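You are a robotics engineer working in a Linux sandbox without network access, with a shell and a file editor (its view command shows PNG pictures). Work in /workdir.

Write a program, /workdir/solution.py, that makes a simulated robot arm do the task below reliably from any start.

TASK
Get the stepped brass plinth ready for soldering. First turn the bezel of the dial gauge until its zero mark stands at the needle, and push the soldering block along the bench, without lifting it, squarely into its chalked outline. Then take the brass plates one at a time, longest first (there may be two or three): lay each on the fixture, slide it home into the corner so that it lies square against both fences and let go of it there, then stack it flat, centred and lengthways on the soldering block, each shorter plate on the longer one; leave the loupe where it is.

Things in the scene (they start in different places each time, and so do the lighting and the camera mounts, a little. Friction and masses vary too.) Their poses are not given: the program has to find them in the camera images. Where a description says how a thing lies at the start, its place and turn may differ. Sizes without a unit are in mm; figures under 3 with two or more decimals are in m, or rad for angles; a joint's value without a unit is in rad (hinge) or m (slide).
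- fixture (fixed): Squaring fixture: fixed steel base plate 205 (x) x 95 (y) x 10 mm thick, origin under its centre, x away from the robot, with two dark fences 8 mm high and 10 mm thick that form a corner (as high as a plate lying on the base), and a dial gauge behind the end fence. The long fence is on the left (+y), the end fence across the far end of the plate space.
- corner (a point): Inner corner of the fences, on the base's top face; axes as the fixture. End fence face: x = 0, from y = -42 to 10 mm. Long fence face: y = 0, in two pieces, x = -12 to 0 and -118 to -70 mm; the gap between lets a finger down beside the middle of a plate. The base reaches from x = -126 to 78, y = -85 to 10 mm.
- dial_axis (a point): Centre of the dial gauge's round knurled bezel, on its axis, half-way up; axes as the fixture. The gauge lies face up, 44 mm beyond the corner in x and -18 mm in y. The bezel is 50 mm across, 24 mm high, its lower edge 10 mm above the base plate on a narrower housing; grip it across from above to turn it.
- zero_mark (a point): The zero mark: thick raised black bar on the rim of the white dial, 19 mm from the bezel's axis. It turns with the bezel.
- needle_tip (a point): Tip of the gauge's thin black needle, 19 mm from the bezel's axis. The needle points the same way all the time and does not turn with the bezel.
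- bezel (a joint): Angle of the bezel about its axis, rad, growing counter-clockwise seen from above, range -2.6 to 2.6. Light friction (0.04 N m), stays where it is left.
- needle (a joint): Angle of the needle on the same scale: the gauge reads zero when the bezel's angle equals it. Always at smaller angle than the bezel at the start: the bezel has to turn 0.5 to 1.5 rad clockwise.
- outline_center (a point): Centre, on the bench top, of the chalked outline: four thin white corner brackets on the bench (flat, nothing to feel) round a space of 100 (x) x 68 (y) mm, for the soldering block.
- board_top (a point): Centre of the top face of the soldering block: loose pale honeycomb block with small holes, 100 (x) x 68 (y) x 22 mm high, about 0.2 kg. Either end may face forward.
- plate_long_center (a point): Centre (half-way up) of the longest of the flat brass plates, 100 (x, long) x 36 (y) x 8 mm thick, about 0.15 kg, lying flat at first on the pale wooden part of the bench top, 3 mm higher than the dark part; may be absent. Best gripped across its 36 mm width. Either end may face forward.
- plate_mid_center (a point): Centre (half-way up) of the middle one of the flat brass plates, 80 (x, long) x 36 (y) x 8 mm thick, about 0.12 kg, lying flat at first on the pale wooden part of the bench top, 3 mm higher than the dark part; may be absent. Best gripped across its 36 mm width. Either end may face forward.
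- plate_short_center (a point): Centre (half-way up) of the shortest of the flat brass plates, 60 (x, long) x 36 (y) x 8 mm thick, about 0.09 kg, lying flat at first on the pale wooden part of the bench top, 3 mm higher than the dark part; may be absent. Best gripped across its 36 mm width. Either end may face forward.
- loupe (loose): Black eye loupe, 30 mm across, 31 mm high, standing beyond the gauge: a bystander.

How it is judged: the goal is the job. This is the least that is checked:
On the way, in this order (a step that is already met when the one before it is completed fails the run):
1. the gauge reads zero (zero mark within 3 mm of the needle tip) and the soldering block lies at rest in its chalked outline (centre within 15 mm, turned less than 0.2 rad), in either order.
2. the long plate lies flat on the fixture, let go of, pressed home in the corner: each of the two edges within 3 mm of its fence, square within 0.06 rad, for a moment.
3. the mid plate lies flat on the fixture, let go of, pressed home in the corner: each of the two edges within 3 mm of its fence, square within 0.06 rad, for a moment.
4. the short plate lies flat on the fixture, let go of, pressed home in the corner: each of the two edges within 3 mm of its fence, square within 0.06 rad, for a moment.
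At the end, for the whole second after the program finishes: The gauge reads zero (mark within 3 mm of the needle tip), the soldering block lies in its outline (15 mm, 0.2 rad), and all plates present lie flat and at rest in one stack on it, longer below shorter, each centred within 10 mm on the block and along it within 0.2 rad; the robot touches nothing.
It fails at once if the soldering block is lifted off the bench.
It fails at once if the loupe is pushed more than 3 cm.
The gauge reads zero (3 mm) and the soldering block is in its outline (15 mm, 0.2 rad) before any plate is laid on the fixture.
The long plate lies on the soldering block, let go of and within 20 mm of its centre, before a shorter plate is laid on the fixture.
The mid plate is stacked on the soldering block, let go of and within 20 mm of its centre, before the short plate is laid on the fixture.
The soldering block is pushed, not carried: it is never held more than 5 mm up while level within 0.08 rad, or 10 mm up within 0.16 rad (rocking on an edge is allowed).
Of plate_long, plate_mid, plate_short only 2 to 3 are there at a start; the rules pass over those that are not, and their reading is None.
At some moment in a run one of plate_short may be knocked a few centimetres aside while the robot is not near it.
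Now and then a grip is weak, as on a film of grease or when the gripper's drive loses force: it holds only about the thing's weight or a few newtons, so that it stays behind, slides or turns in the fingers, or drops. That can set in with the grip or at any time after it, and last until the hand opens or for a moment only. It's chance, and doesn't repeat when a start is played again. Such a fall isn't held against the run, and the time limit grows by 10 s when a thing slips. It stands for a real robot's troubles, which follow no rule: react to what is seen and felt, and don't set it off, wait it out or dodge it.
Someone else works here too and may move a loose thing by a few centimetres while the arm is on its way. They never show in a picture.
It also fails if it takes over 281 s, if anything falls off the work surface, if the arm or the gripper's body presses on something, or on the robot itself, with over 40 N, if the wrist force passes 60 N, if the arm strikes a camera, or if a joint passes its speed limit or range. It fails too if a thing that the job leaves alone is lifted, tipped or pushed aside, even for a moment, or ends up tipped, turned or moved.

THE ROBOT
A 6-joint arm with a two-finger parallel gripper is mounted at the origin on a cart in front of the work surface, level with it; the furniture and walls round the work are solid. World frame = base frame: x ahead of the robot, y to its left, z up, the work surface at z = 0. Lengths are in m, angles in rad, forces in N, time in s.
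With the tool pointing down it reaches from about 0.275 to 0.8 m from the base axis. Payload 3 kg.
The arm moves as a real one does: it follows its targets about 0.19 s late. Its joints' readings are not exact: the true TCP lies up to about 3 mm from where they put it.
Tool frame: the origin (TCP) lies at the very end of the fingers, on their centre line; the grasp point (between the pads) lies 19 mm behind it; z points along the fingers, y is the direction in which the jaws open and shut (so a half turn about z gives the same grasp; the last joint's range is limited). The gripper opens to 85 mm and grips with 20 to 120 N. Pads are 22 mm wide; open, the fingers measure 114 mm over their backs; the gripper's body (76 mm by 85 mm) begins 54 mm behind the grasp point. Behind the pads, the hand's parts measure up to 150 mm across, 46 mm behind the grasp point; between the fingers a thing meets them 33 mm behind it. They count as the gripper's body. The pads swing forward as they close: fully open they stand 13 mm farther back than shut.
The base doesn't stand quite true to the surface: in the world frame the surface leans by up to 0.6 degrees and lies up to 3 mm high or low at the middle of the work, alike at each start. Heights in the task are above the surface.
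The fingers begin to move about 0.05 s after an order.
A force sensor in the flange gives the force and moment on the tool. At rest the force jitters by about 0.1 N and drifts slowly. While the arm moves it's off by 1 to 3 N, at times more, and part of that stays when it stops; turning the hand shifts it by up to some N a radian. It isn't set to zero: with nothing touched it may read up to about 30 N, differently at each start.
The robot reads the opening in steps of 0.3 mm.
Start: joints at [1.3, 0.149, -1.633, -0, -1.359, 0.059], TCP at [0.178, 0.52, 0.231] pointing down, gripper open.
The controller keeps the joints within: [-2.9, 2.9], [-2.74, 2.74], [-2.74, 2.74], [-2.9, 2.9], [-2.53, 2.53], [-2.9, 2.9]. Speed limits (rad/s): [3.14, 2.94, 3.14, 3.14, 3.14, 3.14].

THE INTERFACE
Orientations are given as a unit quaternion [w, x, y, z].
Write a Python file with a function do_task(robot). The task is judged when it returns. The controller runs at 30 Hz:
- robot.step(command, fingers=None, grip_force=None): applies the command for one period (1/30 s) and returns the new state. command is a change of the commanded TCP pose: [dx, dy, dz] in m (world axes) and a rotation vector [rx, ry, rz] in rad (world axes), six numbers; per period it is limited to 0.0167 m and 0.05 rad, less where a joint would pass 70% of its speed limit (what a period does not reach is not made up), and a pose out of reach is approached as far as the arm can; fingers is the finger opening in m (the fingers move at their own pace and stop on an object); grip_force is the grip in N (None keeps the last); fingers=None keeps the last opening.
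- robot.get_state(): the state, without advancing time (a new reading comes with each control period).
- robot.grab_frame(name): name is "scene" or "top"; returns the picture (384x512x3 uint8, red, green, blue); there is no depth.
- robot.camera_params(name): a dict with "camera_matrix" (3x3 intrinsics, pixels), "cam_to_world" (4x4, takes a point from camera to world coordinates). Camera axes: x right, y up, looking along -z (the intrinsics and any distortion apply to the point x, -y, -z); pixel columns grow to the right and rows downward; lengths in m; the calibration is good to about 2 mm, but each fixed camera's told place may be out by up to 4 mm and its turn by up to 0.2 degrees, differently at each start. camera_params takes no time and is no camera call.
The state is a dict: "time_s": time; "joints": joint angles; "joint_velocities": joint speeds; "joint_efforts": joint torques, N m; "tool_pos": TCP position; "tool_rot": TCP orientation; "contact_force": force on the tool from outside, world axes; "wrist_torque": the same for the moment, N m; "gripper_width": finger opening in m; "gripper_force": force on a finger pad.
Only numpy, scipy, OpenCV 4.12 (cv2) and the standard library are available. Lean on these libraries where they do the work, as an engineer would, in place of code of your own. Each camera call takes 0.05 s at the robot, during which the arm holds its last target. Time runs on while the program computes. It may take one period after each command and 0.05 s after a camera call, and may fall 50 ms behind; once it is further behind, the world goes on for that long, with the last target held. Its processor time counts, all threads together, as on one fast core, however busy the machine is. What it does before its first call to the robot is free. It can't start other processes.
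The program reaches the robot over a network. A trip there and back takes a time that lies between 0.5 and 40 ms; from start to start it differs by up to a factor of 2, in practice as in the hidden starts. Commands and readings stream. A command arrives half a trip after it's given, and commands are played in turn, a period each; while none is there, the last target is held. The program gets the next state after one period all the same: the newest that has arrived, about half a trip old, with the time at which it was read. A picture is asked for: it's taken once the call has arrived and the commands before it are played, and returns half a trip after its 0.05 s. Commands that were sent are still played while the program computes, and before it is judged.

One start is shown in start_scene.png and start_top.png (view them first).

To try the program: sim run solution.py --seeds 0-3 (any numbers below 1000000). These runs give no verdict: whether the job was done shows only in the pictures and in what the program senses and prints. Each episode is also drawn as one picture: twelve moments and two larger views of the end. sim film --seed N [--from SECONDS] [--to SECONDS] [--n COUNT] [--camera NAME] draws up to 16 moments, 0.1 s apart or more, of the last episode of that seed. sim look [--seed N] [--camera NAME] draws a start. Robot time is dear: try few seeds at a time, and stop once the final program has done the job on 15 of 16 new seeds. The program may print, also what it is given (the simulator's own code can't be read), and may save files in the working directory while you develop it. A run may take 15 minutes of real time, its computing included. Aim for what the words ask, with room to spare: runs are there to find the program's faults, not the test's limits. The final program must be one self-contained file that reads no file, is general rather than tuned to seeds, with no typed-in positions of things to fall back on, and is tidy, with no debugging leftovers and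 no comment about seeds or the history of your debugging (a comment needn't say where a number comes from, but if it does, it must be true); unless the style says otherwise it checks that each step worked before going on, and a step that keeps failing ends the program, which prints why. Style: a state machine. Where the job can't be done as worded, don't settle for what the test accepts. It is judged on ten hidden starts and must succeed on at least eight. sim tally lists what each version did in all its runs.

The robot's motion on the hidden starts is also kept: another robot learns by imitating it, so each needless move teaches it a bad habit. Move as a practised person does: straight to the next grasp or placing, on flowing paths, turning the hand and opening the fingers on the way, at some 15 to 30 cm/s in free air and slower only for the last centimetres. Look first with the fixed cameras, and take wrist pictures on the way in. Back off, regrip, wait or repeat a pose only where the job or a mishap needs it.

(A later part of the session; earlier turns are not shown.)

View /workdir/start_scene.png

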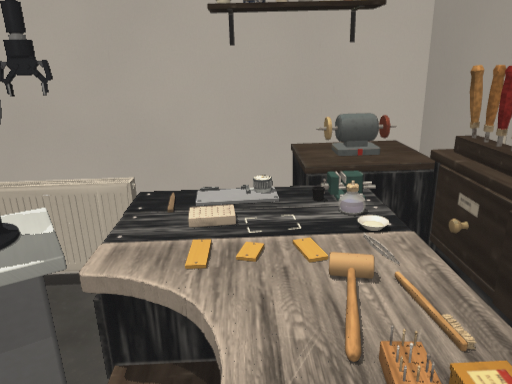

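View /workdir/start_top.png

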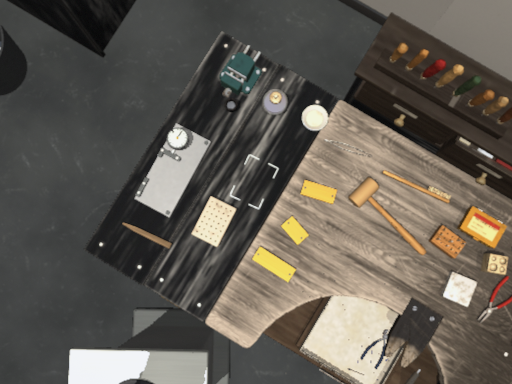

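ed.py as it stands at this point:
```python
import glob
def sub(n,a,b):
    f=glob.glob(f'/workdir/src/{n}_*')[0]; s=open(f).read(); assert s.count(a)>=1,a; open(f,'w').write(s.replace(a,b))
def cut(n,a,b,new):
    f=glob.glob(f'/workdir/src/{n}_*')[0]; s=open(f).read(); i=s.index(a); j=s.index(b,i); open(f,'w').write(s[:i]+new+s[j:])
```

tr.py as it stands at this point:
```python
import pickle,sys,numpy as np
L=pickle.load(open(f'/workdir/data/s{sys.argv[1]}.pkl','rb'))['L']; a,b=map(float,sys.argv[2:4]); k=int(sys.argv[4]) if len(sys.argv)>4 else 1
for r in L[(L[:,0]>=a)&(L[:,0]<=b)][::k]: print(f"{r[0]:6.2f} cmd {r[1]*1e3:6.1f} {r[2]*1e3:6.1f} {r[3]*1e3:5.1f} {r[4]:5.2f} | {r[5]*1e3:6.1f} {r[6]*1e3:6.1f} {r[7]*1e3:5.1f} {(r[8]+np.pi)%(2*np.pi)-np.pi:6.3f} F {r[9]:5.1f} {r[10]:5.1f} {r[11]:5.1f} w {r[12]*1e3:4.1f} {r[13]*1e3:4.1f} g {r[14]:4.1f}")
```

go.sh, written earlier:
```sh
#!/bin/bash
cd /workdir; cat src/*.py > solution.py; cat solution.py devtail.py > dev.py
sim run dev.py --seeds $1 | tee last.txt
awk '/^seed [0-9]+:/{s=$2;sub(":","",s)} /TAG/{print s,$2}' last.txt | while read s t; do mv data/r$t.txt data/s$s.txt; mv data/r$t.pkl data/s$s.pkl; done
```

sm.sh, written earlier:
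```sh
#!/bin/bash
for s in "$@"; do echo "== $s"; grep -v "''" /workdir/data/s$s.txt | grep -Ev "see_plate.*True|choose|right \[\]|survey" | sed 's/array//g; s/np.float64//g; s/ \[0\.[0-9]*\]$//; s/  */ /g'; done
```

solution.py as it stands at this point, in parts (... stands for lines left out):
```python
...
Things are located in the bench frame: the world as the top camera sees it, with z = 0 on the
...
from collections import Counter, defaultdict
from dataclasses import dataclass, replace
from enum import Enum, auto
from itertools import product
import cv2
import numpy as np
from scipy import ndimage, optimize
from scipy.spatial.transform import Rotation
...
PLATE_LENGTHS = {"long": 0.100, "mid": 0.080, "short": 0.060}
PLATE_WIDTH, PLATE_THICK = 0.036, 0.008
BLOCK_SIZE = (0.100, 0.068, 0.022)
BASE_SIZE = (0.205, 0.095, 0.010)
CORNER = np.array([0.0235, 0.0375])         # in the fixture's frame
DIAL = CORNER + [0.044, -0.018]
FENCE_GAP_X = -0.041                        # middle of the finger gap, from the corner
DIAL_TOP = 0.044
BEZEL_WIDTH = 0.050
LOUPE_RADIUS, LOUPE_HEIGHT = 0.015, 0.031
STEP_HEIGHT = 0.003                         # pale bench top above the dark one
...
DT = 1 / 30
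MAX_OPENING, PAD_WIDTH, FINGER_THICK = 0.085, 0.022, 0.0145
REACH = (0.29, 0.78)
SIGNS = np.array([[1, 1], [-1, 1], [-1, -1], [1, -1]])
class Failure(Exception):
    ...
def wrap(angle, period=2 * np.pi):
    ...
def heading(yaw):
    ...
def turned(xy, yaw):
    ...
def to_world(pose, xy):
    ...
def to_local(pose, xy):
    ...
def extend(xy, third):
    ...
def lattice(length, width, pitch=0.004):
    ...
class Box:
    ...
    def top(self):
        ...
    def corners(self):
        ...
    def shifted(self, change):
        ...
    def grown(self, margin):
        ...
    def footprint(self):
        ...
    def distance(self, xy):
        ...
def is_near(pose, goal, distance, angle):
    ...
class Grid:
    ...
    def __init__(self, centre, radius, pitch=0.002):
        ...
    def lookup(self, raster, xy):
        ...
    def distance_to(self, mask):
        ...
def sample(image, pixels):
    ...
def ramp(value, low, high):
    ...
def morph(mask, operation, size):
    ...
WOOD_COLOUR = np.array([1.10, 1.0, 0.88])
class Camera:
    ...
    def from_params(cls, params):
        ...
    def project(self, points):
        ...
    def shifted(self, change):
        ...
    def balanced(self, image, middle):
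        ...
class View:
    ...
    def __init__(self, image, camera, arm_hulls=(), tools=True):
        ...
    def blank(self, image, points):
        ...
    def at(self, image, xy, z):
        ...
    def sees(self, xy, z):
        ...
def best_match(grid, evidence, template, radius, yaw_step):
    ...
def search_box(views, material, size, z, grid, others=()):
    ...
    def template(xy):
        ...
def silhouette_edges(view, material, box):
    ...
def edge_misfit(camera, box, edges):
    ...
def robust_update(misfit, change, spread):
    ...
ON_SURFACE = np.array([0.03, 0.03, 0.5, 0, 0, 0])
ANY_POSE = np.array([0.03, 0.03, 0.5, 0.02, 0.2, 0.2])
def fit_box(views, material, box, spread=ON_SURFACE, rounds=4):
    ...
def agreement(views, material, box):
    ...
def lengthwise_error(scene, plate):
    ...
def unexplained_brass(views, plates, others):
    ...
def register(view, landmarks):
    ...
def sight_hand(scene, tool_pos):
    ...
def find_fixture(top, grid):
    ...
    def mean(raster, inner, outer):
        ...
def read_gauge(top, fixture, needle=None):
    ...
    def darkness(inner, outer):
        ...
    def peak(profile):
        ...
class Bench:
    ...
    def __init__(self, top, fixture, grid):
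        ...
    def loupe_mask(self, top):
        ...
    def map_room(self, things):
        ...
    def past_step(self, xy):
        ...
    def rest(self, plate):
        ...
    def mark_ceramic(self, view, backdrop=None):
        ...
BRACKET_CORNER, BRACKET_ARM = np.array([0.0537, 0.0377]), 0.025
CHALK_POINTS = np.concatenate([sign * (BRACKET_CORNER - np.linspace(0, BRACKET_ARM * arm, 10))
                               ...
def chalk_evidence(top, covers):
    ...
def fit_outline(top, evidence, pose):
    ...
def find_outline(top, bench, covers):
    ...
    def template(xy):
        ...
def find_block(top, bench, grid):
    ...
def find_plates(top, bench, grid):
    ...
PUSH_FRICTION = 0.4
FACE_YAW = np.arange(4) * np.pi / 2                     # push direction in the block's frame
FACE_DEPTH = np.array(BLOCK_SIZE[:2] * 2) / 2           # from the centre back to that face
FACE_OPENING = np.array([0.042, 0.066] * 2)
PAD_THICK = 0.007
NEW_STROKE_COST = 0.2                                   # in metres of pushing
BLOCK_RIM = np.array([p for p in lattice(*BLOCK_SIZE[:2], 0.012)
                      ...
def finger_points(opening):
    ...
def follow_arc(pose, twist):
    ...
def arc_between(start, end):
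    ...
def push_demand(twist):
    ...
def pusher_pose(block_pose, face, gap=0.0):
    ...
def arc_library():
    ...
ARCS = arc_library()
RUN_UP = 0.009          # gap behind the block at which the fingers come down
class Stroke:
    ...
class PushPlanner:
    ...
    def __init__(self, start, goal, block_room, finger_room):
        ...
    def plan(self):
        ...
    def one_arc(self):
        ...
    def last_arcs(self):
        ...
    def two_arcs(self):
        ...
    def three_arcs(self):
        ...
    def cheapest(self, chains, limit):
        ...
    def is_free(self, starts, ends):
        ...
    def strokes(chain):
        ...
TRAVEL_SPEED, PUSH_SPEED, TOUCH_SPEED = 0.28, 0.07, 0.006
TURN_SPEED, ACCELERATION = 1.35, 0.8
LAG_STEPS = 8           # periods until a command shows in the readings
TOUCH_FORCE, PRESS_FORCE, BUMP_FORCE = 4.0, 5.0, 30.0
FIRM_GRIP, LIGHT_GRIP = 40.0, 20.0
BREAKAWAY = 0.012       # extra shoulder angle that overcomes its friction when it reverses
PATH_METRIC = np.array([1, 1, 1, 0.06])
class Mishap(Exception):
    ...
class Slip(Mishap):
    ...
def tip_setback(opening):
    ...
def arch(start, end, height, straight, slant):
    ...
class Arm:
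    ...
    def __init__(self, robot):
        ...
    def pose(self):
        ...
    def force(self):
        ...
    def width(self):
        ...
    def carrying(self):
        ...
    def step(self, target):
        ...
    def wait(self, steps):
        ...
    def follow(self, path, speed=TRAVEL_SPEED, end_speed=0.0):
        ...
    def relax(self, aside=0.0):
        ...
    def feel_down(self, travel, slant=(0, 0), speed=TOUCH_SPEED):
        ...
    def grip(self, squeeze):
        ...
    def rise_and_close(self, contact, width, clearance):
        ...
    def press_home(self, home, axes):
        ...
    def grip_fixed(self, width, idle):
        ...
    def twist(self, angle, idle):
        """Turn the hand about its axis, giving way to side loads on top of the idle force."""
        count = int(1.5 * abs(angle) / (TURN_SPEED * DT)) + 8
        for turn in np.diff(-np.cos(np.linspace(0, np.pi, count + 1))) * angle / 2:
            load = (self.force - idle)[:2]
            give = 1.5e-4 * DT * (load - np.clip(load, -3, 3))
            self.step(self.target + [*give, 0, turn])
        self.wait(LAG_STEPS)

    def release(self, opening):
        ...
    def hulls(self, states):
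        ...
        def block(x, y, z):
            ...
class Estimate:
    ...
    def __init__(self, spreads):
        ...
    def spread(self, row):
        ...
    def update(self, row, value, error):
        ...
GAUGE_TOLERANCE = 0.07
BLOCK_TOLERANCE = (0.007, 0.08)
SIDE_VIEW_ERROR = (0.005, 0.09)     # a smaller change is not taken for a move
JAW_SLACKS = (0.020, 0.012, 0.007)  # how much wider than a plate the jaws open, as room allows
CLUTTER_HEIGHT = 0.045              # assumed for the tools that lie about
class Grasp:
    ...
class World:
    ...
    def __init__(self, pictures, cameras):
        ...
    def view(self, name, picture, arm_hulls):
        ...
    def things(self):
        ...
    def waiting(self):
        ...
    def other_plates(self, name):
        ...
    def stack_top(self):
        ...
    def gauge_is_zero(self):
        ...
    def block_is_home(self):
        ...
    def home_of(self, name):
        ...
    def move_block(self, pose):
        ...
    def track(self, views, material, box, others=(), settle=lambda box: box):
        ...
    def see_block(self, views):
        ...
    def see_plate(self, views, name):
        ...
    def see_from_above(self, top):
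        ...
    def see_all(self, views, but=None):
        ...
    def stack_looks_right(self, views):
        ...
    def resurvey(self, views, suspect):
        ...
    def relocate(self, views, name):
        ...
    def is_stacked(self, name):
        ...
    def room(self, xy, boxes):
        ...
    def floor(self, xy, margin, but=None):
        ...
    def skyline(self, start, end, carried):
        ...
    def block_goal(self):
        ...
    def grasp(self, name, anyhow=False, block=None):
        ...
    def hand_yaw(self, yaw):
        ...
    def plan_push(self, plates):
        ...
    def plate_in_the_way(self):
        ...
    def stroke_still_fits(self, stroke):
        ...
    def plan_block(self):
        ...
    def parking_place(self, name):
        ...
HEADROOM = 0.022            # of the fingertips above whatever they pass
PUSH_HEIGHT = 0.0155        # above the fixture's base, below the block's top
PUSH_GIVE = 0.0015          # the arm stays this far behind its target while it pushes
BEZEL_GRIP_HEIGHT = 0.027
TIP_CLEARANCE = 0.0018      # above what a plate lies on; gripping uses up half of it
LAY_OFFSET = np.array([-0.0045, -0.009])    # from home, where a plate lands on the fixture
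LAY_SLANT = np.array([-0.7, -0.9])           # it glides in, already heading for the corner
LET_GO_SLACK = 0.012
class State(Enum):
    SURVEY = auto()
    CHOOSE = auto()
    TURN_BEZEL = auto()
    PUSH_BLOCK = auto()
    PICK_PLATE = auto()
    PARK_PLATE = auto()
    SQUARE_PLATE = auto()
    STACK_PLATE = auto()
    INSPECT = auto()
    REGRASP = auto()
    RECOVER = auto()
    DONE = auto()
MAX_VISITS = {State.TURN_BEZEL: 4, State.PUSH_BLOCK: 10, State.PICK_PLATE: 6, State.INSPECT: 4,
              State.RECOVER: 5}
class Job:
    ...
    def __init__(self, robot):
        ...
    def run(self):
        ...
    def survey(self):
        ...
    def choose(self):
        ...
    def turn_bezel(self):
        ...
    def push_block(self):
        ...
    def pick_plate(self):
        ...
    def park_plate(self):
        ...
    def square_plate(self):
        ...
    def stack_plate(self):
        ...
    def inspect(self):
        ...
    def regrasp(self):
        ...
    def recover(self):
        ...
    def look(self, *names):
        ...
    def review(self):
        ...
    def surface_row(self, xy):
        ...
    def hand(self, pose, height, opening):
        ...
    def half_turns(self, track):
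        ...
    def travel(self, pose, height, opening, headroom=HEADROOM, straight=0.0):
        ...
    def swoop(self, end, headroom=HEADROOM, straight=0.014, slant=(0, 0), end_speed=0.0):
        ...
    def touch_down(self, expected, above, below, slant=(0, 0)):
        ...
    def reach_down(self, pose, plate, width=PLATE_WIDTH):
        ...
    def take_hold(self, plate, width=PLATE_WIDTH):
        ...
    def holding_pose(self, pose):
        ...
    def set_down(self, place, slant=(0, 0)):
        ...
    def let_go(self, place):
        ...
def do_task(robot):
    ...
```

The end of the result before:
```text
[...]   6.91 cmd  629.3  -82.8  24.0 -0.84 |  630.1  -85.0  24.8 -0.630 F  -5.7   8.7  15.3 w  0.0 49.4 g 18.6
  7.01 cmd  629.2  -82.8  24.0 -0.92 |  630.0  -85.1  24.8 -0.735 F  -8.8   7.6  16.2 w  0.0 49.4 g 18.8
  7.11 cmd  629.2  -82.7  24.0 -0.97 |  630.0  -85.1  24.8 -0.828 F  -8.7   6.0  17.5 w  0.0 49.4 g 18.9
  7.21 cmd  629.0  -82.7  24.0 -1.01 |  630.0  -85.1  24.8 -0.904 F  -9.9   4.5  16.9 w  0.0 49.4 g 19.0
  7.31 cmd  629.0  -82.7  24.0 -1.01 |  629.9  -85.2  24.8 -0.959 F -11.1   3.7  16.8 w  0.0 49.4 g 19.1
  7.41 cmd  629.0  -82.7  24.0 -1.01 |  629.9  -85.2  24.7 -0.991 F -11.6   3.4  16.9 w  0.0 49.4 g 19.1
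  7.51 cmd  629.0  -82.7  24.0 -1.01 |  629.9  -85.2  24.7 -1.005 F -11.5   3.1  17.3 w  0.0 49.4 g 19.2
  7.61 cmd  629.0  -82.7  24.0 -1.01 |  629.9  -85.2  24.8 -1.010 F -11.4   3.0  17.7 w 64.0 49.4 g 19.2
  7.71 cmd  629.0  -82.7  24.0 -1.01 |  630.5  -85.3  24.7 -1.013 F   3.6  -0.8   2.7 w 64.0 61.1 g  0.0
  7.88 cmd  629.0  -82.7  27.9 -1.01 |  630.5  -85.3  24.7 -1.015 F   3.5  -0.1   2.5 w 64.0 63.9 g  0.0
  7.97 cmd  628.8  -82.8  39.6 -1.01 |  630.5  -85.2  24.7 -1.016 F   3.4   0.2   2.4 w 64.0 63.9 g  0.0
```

```bash
cd /workdir && python3 - <<'E'
from ed import *
sub(4,'''            load = (self.force - idle)[:2]
            give = 1.5e-4 * DT * (load - np.clip(load, -3, 3))
            self.step(self.target + [*give, 0, turn])''','''            load = self.force - idle
            give = 3e-4 * DT * (load - np.clip(load, -4, 4))
            self.step(self.target + [*give, turn])''')
sub(4,"giving way to side loads on top","giving way to loads on top")
E
cat > droptail.py <<'E'

_DROPS={1:50,3:32,5:62,7:26}
_orig=_Rec.step
def _step(s,c,f=None,g=None):
    held=s.job.arm.held_width is not None
    if held and not s.__dict__.get('was'): s.n=s.__dict__.get('n',0)+1; s.k=0
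    s.was=held
    if held:
        s.k+=1
        if s.n in _DROPS and 0<=s.k-_DROPS[s.n]<6: f=0.040
    return _orig(s,c,f,g)
_Rec.step=_step
E
sed 's/cat solution.py devtail.py > dev.py/cat solution.py devtail.py droptail.py | sed "s,RECOVER\\]=2,RECOVER]=4," > droptest.py/; s/sim run dev.py/sim run droptest.py/' go.sh > god.sh; chmod +x god.sh; ./god.sh 20,55; ./sm.sh 20 55 | grep -Ev "looks_right 0|see_block"
```

```text
seed 20: ran (79.69 s, 3.38 s of it while the program computed)
  peaks (forces smoothed over 0.04 s; joint_speed as a share of its limit): {'wrist_N': 26.87, 'joint_speed': 0.48}; upsets: ['solder_board was moved 26 mm at 3.4 s']
  printed:
    SQUARE_PLATE: the plate slipped out of the fingers
    STACK_PLATE: the plate slipped out of the fingers
    SQUARE_PLATE: the plate slipped out of the fingers
    PICK_PLATE: the fingers did not close on the short plate
    PICK_PLATE: the short plate is not where it was
    PICK_PLATE: the short plate is not where it was
    PICK_PLATE: the short plate is not where it was
    STOPPED RECOVER keeps failing
    TAG 96452
seed 55: ran (70.93 s, 3.06 s of it while the program computed)
  peaks (forces smoothed over 0.04 s; joint_speed as a share of its limit): {'wrist_N': 27.22, 'joint_speed': 0.52}; upsets: ['solder_board was moved 21 mm at 3.7 s', 'plate_short knocked at 55.0 s']
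  printed:
    STACK_PLATE: the plate slipped out of the fingers
    STACK_PLATE: the plate slipped out of the fingers
    PICK_PLATE: the stack does not look right
    PICK_PLATE: the short plate is not where it was
    PICK_PLATE: the short plate is not where it was
    PICK_PLATE: the short plate is not where it was
    STOPPED RECOVER keeps failing
    TAG 22091
seed 20 drawn, picture: /workdir/pics/film_49_20.png
seed 55 drawn, picture: /workdir/pics/film_49_55.png
2 run
== 20
0.00 read_gauge 0.793
4.22 sight_hand -0.0
7.53 plan_block (None, [(3, 123), (1, 31)])
9.07 read_gauge 0.005
9.07 plan_block (None, [(3, 89), (2, 53)])
12.62 plan_block (None, [(2, 52)])
17.82 see_plate ('short', np.False_, ([ 620.8, -313.9, 720.4]))
19.82 take_hold (([34.7, 5.9, 0.6]), 39.9)
23.52 read_gauge 0.007
23.52 relocate ('long', Box(size=(0.1, 0.036, 0.008), pose=([ 0.4584, -0.1361, -0.3863]), z=(0.0), slope=(0.0, 0.0)))
28.58 take_hold (([34.7, 5.2, 1. ]), 39.9)
31.12 set_down 0.1
33.15 press_home (([ 0.1, -0. ]), [np.True_, np.True_])
33.45 lengthwise_error -0.4
33.92 take_hold (([34.7, 4.3, 1.3]), 40.2)
37.75 read_gauge 0.005
37.75 relocate ('long', Box(size=(0.1, 0.036, 0.008), pose=([ 0.5579, -0.2244, -0.438 ]), z=(0.022), slope=(0.0, 0.0)))
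41.52 take_hold (([34.7, -1.1, 0.5]), 39.9)
43.23 set_down -0.2
43.47 lengthwise_error -0.3
46.73 take_hold (([34.7, -1.2, 0.7]), 39.6)
49.13 set_down 2.5
51.47 press_home (([-1. , -0.1]), [np.True_, np.True_])
51.77 lengthwise_error -0.2
52.23 take_hold (([34.4, -1.3, 3.4]), 39.7)
54.63 set_down -0.3
54.87 lengthwise_error -2.1
58.13 take_hold (([34.7, -2. , 0.8]), 39.9)
61.21 read_gauge 0.005
61.21 relocate ('short', Box(size=(0.06, 0.036, 0.008), pose=([ 0.6018, -0.176 , 1.1378]), z=(0.015394300554233083), slope=((-0.0009769154829882554), (-0.013095532277953386))))
61.21 stack_looks_right 1
61.21 stack_looks_right 1
68.35 read_gauge 0.005
68.35 relocate ('short', Box(size=(0.06, 0.036, 0.008), pose=([ 0.5978, -0.176 , 1.1064]), z=(0.015394300554233083), slope=((-0.0009769154829882554), (-0.013095532277953386))))
68.35 stack_looks_right 1
68.35 stack_looks_right 1
70.31 see_plate ('short', np.False_, ([ 597.8, -176. , 1106.4]))
72.41 read_gauge 0.005
72.41 relocate ('short', Box(size=(0.06, 0.036, 0.008), pose=([ 0.5978, -0.1761, 1.1062]), z=(0.015394300554233083), slope=((-0.0009769154829882554), (-0.013095532277953386))))
72.41 stack_looks_right 1
72.41 stack_looks_right 1
74.36 see_plate ('short', np.False_, ([ 597.8, -176.1, 1106.2]))
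76.47 read_gauge 0.005
76.47 relocate ('short', Box(size=(0.06, 0.036, 0.008), pose=([ 0.5978, -0.1761, 1.1061]), z=(0.015394300554233083), slope=((-0.0009769154829882554), (-0.013095532277953386))))
76.47 stack_looks_right 1
76.47 stack_looks_right 1
78.38 see_plate ('short', np.False_, ([ 597.8, -176.1, 1106.1]))
== 55
0.00 read_gauge 1.138
4.45 sight_hand 4.5
8.15 plan_block ('mid', None)
11.60 take_hold (([34.7, -0.1, 0.7]), 40.3)
13.60 set_down 5.8
13.85 plan_block (None, [(0, 86)])
15.37 read_gauge -0.053
21.07 take_hold (([34.7, 5.1, 0.7]), 39.9)
24.27 set_down -0.2
25.71 press_home (([1.1, 0.6]), [np.True_, np.True_])
26.02 lengthwise_error 0.2
26.49 take_hold (([34.7, 2.8, 0.2]), 40.5)
30.16 read_gauge -0.053
30.16 relocate ('long', Box(size=(0.1, 0.036, 0.008), pose=([ 0.5537, -0.2412, -0.5246]), z=(0.022), slope=(0.0, 0.0)))
34.38 take_hold (([34.7, -0.8, 0.7]), 39.6)
37.14 set_down 0.1
39.04 press_home (([-0. , 1.1]), [np.True_, np.True_])
39.36 lengthwise_error -0.8
39.88 take_hold (([34.7, -1.6, 1. ]), 39.9)
42.06 set_down -0.2
42.27 lengthwise_error 0.3
45.88 take_hold (([34.7, -2.1, 0.6]), 39.5)
48.74 set_down 0.0
50.84 press_home (([ 0.2, -0.5]), [np.True_, np.True_])
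51.16 lengthwise_error 0.7
51.62 take_hold (([34.7, -3.2, 0.8]), 39.9)
55.02 read_gauge -0.053
55.02 relocate ('short', Box(size=(0.06, 0.036, 0.008), pose=([ 0.5634, -0.2249, -0.5034]), z=(0.038), slope=(0.0, 0.0)))
56.73 see_plate ('short', np.False_, ([ 563.4, -224.9, -503.4]))
56.73 stack_looks_right 25
58.58 read_gauge -0.052
58.58 relocate ('short', Box(size=(0.06, 0.036, 0.008), pose=([ 0.6153, -0.2308, -0.4918]), z=(0.022), slope=(0.0, 0.0)))
58.58 stack_looks_right 1
58.58 stack_looks_right 1
60.48 see_plate ('short', np.False_, ([ 615.3, -230.8, -491.8]))
63.10 read_gauge -0.053
63.10 relocate ('short', Box(size=(0.06, 0.036, 0.008), pose=([ 0.6153, -0.2308, -0.492 ]), z=(0.022), slope=(0.0, 0.0)))
63.10 stack_looks_right 1
63.10 stack_looks_right 1
65.03 see_plate ('short', np.False_, ([ 615.3, -230.8, -492. ]))
67.65 read_gauge -0.053
67.65 relocate ('short', Box(size=(0.06, 0.036, 0.008), pose=([ 0.6153, -0.2308, -0.4913]), z=(0.022), slope=(0.0, 0.0)))
67.65 stack_looks_right 1
67.65 stack_looks_right 1
69.57 see_plate ('short', np.False_, ([ 615.3, -230.8, -491.3]))
```

View /workdir/pics/film_49_20.png

View /workdir/pics/film_49_55.png

```bash
cd /workdir; cat pv.py; python3 tr.py 55 11.4 13.9 2; echo; python3 tr.py 20 48.3 49.8 1
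```

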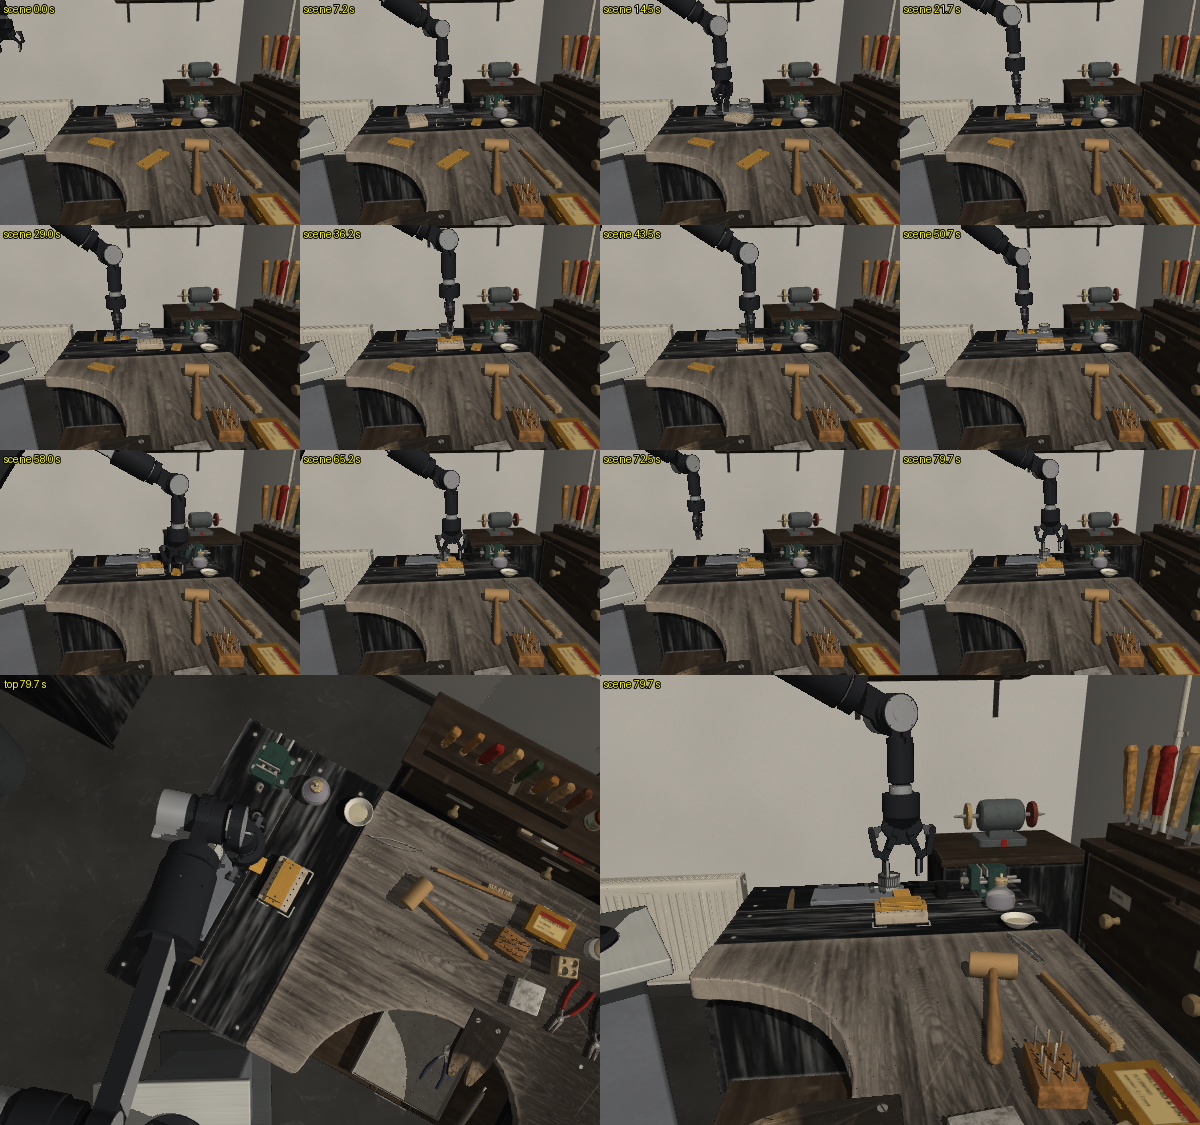

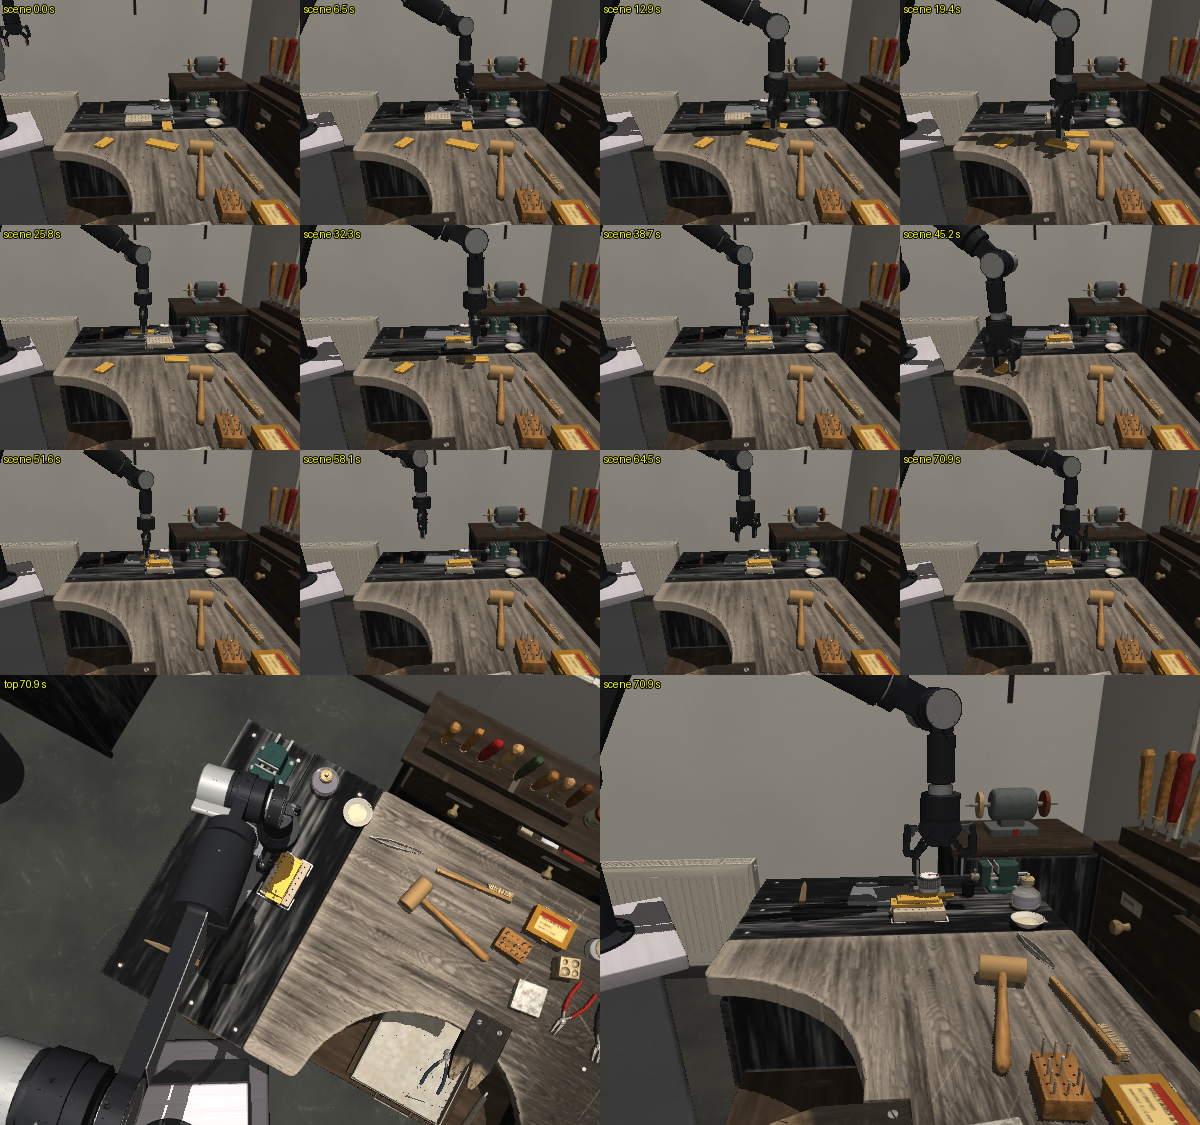

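```text
import pickle,sys,glob,numpy as np,cv2
exec(open('/workdir/solution.py').read())
d=pickle.load(open(f'data/s{sys.argv[1]}.pkl','rb')); a,b=map(float,sys.argv[2:4]); T=[]
w=World({p[0]:p[1] for p in d['P'][:2]},{n:Camera.from_params(c) for n,c in d['cams'].items()})
for n,im,s0,s1 in d['P']:
    if a<=s1['time_s']<=b:
        v=View(im,w.cameras[n],Arm.hulls(None,[s0,s1])); x0,y0=(130,110) if n=='top' else (160,125); S=3
        o=cv2.resize(im[y0:y0+150,x0:x0+165,::-1],None,fx=S,fy=S,interpolation=cv2.INTER_CUBIC)
        m=cv2.resize(1-v.visible[y0:y0+150,x0:x0+165],None,fx=S,fy=S,interpolation=0).astype(np.uint8)
        cv2.drawContours(o,cv2.findContours(m,1,1)[0],-1,(0,0,255),1); cv2.putText(o,f"{s0['time_s']:.2f}-{s1['time_s']:.2f}",(5,20),0,.6,(0,255,255),2); T.append(o)
while len(T)%4: T.append(T[0]*0)
cv2.imwrite('v1.png',np.vstack([np.hstack(T[i:i+4]) for i in range(0,len(T),4)]))
 11.40 cmd  546.9 -314.7   3.5 -2.15 |  546.0 -314.0   2.3 -2.146 F  -5.8   7.2   3.6 w 37.6 45.7 g  0.0
 11.47 cmd  546.9 -314.7   3.5 -2.15 |  546.2 -314.1   2.8 -2.146 F  -5.8   6.9   3.7 w 32.6 39.0 g  0.0
 11.53 cmd  546.9 -314.7   3.5 -2.15 |  546.3 -314.1   3.1 -2.146 F  -5.7   7.2   7.6 w 27.6 34.7 g 40.9
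 11.60 cmd  546.9 -314.7   3.5 -2.15 |  546.3 -314.1   3.2 -2.146 F  -5.7   6.6   2.6 w 22.6 34.7 g 40.3
 11.67 cmd  546.9 -314.7   5.2 -2.15 |  546.3 -314.1   3.2 -2.146 F  -5.5   6.9   2.4 w  0.0 34.7 g 40.3
 11.73 cmd  546.9 -314.7  10.5 -2.15 |  546.3 -314.1   3.2 -2.146 F  -5.7   6.7   2.7 w  0.0 34.7 g 40.3
 11.80 cmd  546.8 -315.4  18.0 -2.13 |  546.3 -314.1   3.9 -2.146 F  -5.5   6.5   1.5 w  0.0 34.7 g 40.3
 11.87 cmd  546.1 -319.6  21.1 -2.04 |  545.7 -313.8   6.3 -2.146 F  -5.0   6.3   2.0 w  0.0 34.7 g 40.3
 11.93 cmd  545.4 -323.8  22.6 -1.95 |  544.7 -313.7  10.4 -2.130 F  -5.7   6.7   2.9 w  0.0 34.7 g 40.3
 12.00 cmd  544.6 -328.1  23.5 -1.87 |  543.9 -315.2  14.7 -2.087 F  -6.9   6.6   2.5 w  0.0 34.7 g 40.3
 12.07 cmd  543.9 -332.4  24.1 -1.78 |  543.7 -318.4  18.3 -2.024 F  -5.5   6.5   2.8 w  0.0 34.7 g 40.3
 12.13 cmd  543.2 -336.7  24.5 -1.69 |  543.4 -322.2  20.8 -1.949 F  -6.0   6.9   3.0 w  0.0 34.7 g 40.3
 12.20 cmd  542.5 -341.0  24.8 -1.60 |  543.1 -326.4  23.1 -1.867 F  -6.1   5.7   2.2 w  0.0 34.7 g 40.3
 12.27 cmd  541.8 -345.2  24.9 -1.51 |  542.8 -330.8  25.4 -1.781 F  -5.7   7.0   2.0 w  0.0 34.7 g 40.3
 12.33 cmd  541.0 -349.5  25.0 -1.42 |  542.7 -335.4  27.8 -1.694 F  -5.4   6.4   1.6 w  0.0 34.7 g 40.3
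 12.40 cmd  540.3 -353.8  25.0 -1.33 |  542.6 -340.0  29.7 -1.606 F  -6.7   4.1   2.5 w  0.0 34.7 g 40.3
 12.47 cmd  539.6 -358.1  25.0 -1.24 |  542.1 -344.4  30.4 -1.517 F  -5.8   4.7   1.9 w  0.0 34.7 g 40.3
 12.53 cmd  538.9 -362.4  25.0 -1.15 |  541.3 -348.6  30.5 -1.428 F  -5.5   5.6   1.7 w  0.0 34.7 g 40.3
 12.60 cmd  538.2 -366.6  25.0 -1.06 |  540.5 -352.9  30.5 -1.339 F  -5.5   5.1   1.9 w  0.0 34.7 g 40.3
 12.67 cmd  537.4 -370.9  24.9 -0.97 |  539.7 -357.1  30.4 -1.249 F  -6.0   4.7   2.2 w  0.0 34.7 g 40.3
 12.73 cmd  536.7 -375.2  24.9 -0.88 |  539.0 -361.4  30.4 -1.160 F  -5.9   4.6   1.4 w  0.0 34.7 g 40.3
 12.80 cmd  536.0 -379.5  24.8 -0.79 |  538.3 -365.7  30.4 -1.071 F  -5.0   3.1   2.3 w  0.0 34.7 g 40.3
 12.87 cmd  535.3 -383.7  24.7 -0.70 |  537.6 -370.0  30.4 -0.981 F  -5.5   1.8   2.9 w  0.0 34.7 g 40.3
 12.93 cmd  534.6 -387.6  24.5 -0.62 |  536.9 -374.3  30.4 -0.892 F  -5.8   2.9   2.5 w  0.0 34.7 g 40.3
 13.00 cmd  534.5 -388.3  20.4 -0.61 |  536.2 -378.5  30.4 -0.804 F  -5.3   3.6   2.2 w  0.0 34.7 g 40.3
 13.07 cmd  534.5 -388.3  16.3 -0.61 |  535.6 -382.5  30.1 -0.727 F  -5.2   1.8   2.1 w  0.0 34.7 g 40.3
 13.13 cmd  534.5 -388.3  13.3 -0.61 |  534.8 -385.1  28.6 -0.676 F  -4.9   3.7   2.3 w  0.0 34.7 g 40.3
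 13.20 cmd  534.5 -388.3  11.6 -0.61 |  533.5 -386.0  25.7 -0.647 F  -4.5   2.4   2.4 w  0.0 34.7 g 40.3
 13.27 cmd  534.5 -388.3  10.4 -0.61 |  532.5 -386.1  22.4 -0.630 F  -4.4   3.3   1.7 w 40.0 34.7 g 40.3
 13.33 cmd  534.5 -388.3  10.0 -0.61 |  532.9 -386.7  18.7 -0.620 F  -4.5   2.6   3.2 w 40.0 37.1 g  0.0
 13.40 cmd  534.5 -388.3   9.6 -0.61 |  533.7 -387.2  15.9 -0.615 F  -4.4   2.9   3.4 w 40.0 39.9 g  0.0
 13.47 cmd  534.5 -388.3   9.2 -0.61 |  534.0 -387.5  13.8 -0.613 F  -4.8   2.3   3.3 w  0.0 39.9 g  0.0
 13.53 cmd  534.5 -388.3   8.8 -0.61 |  534.1 -387.6  12.3 -0.611 F  -6.0   1.5   4.9 w  0.0 37.5 g  1.3
 13.60 cmd  534.5 -388.3  12.1 -0.61 |  534.4 -387.8  12.2 -0.611 F -14.6   9.8  21.4 w  0.0 33.2 g 38.1
 13.67 cmd  534.5 -388.3  12.1 -0.61 |  534.5 -387.9  12.2 -0.611 F -13.4   8.4  21.9 w 48.0 33.2 g 38.1
 13.73 cmd  534.5 -388.3  12.1 -0.61 |  534.6 -388.0  12.1 -0.610 F  -4.5   2.5   4.4 w 48.0 40.2 g  0.0
 13.88 cmd  534.5 -388.3  13.0 -0.61 |  534.6 -387.9  12.1 -0.610 F  -4.7   3.0   3.5 w 48.0 47.9 g  0.0

 48.30 cmd  509.4  -68.0  33.0 -0.52 |  490.3  -92.9  44.2 -0.569 F  14.7  -8.7   0.5 w  0.0 34.7 g 40.0
 48.33 cmd  512.3  -65.8  31.4 -0.52 |  494.0  -88.6  43.4 -0.561 F  14.9  -9.5   1.1 w  0.0 34.7 g 40.0
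 48.37 cmd  515.0  -64.0  29.6 -0.52 |  497.5  -84.5  42.3 -0.553 F  14.8  -8.1   0.7 w  0.0 34.7 g 40.0
 48.40 cmd  517.5  -62.7  27.5 -0.52 |  500.8  -80.6  40.9 -0.545 F  12.9  -7.5   0.1 w  0.0 34.7 g 40.0
 48.43 cmd  519.7  -61.8  25.4 -0.52 |  503.7  -77.0  39.2 -0.539 F  13.6  -8.7   0.4 w  0.0 34.7 g 40.0
 48.47 cmd  521.7  -60.9  23.5 -0.52 |  506.4  -73.7  37.3 -0.533 F  13.9  -7.2   0.9 w  0.0 34.7 g 40.0
 48.50 cmd  523.6  -60.1  21.7 -0.52 |  508.7  -70.8  35.3 -0.529 F  14.4  -7.3   0.9 w  0.0 34.7 g 40.0
 48.53 cmd  525.3  -59.4  20.1 -0.52 |  510.8  -68.3  33.1 -0.525 F  14.1  -7.6   1.8 w  0.0 34.7 g 40.0
 48.57 cmd  526.8  -58.8  18.7 -0.52 |  513.0  -66.2  30.8 -0.522 F  14.7  -6.9   1.2 w  0.0 34.7 g 40.0
 48.60 cmd  528.1  -58.3  17.4 -0.52 |  515.5  -64.5  28.5 -0.521 F  15.1  -7.6   0.9 w  0.0 34.7 g 40.0
 48.63 cmd  529.2  -57.8  16.3 -0.52 |  518.0  -63.1  26.4 -0.519 F  15.0  -7.8  -0.1 w  0.0 34.7 g 40.0
 48.67 cmd  530.2  -57.4  15.5 -0.52 |  520.2  -61.9  24.3 -0.518 F  15.5  -8.0   0.7 w  0.0 34.7 g 40.0
 48.70 cmd  530.9  -57.1  14.7 -0.52 |  522.2  -60.9  22.5 -0.517 F  14.9  -7.7  -0.3 w  0.0 34.7 g 40.0
 48.73 cmd  531.4  -56.9  14.3 -0.52 |  523.8  -60.0  20.8 -0.517 F  14.7  -8.1  -0.5 w  0.0 34.7 g 40.0
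 48.77 cmd  531.8  -56.7  13.9 -0.52 |  525.3  -59.2  19.4 -0.516 F  14.7  -7.8   0.3 w  0.0 34.7 g 40.0
 48.80 cmd  532.2  -56.6  13.5 -0.52 |  526.6  -58.6  18.2 -0.516 F  14.4  -7.9  -0.2 w 40.0 34.7 g 40.0
 48.83 cmd  532.4  -56.5  13.3 -0.52 |  527.8  -58.1  17.1 -0.516 F  14.6  -7.1  -0.0 w 40.0 34.7 g 40.0
 48.87 cmd  532.6  -56.4  13.2 -0.52 |  528.8  -57.7  16.3 -0.516 F  14.0  -7.4   2.2 w 40.0 38.1 g  0.0
 48.90 cmd  532.7  -56.3  13.0 -0.52 |  529.7  -57.4  15.6 -0.516 F  14.3  -7.7   1.1 w 40.0 39.9 g  0.0
 48.93 cmd  532.9  -56.3  12.9 -0.52 |  530.4  -57.1  15.2 -0.516 F  14.3  -8.2   1.6 w 40.0 39.9 g  0.0
 48.97 cmd  533.1  -56.2  12.7 -0.52 |  531.0  -56.9  14.8 -0.516 F  14.2  -8.3   1.5 w 40.0 39.9 g  0.0
 49.00 cmd  533.2  -56.1  12.5 -0.52 |  531.5  -56.7  14.5 -0.516 F  13.1  -9.5   2.4 w  0.0 39.9 g  0.7
 49.03 cmd  533.4  -56.1  12.4 -0.52 |  531.8  -56.6  14.2 -0.516 F  13.7  -9.1   2.2 w  0.0 39.9 g  0.6
 49.07 cmd  533.6  -56.0  12.2 -0.52 |  532.0  -56.5  14.1 -0.516 F  12.7 -10.9   2.6 w  0.0 36.5 g  0.5
 49.10 cmd  533.7  -55.9  12.1 -0.52 |  532.3  -56.4  14.2 -0.516 F   2.3  -9.2  24.9 w  0.0 34.4 g 39.0
 49.13 cmd  533.7  -55.9  14.2 -0.52 |  532.6  -56.4  14.2 -0.516 F   6.2  -9.7  15.0 w  0.0 34.4 g 38.5
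 49.17 cmd  534.0  -55.9  14.6 -0.52 |  532.7  -56.4  14.2 -0.516 F   0.1 -10.2  23.0 w  0.0 34.4 g 39.2
 49.20 cmd  534.1  -55.9  14.7 -0.52 |  532.7  -56.4  14.1 -0.516 F  -3.5  -9.9  26.6 w  0.0 34.4 g 39.6
 49.23 cmd  534.2  -55.9  14.8 -0.52 |  533.0  -56.3  14.2 -0.516 F   5.6  -9.5  15.0 w  0.0 34.4 g 38.5
 49.27 cmd  534.5  -55.8  14.8 -0.52 |  533.5  -56.2  14.4 -0.516 F  14.4  -7.9   0.8 w  0.0 34.4 g 39.8
 49.30 cmd  534.7  -55.8  14.7 -0.52 |  533.8  -56.1  14.6 -0.516 F  14.9  -8.3  -0.2 w  0.0 34.4 g 39.9
 49.33 cmd  535.0  -55.8  14.6 -0.52 |  534.2  -56.0  14.8 -0.516 F  14.5  -8.0  -0.2 w  0.0 34.4 g 39.9
 49.37 cmd  535.2  -55.7  14.5 -0.52 |  534.6  -55.9  15.0 -0.516 F  15.6  -7.6   0.0 w  0.0 34.4 g 39.9
 49.40 cmd  535.5  -55.7  14.4 -0.52 |  535.0  -55.8  15.2 -0.516 F  15.8  -7.3   0.1 w  0.0 34.4 g 39.9
 49.43 cmd  535.7  -55.7  14.3 -0.52 |  535.3  -55.8  15.3 -0.516 F  15.7  -7.9  -0.0 w  0.0 34.4 g 39.9
 49.47 cmd  536.0  -55.6  14.3 -0.52 |  535.5  -55.7  15.2 -0.516 F  15.4  -7.8   0.4 w  0.0 34.4 g 39.9
 49.50 cmd  536.2  -55.6  14.2 -0.52 |  535.8  -55.6  15.1 -0.516 F  15.1  -7.9  -0.5 w  0.0 34.4 g 39.9
 49.53 cmd  536.5  -55.6  14.2 -0.52 |  536.0  -55.6  15.0 -0.516 F  15.3  -7.6   0.0 w  0.0 34.4 g 39.9
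 49.57 cmd  536.7  -55.5  14.1 -0.52 |  536.2  -55.6  14.9 -0.516 F  15.7  -8.1   0.2 w  0.0 34.4 g 39.9
 49.60 cmd  537.0  -55.5  14.1 -0.52 |  536.5  -55.5  14.8 -0.516 F  15.5  -8.0   0.3 w  0.0 34.4 g 39.9
 49.63 cmd  537.2  -55.5  14.1 -0.52 |  536.7  -55.5  14.7 -0.516 F  15.6  -7.6   0.2 w  0.0 34.4 g 39.9
 49.67 cmd  537.5  -55.4  14.1 -0.52 |  537.0  -55.5  14.6 -0.516 F  15.4  -7.4   0.1 w  0.0 34.4 g 39.9
 49.70 cmd  537.7  -55.4  14.0 -0.52 |  537.3  -55.4  14.6 -0.516 F  15.5  -7.6  -0.1 w  0.0 34.4 g 39.9
 49.73 cmd  538.0  -55.4  14.0 -0.52 |  537.6  -55.4  14.6 -0.516 F  15.4  -6.9   0.6 w  0.0 34.4 g 39.9
 49.77 cmd  538.2  -55.3  14.0 -0.52 |  537.9  -55.4  14.6 -0.516 F  15.5  -6.9   0.1 w  0.0 34.4 g 39.9
 49.80 cmd  538.5  -55.3  14.0 -0.52 |  538.1  -55.4  14.6 -0.516 F  15.2  -7.0   0.6 w  0.0 34.4 g 39.9
```

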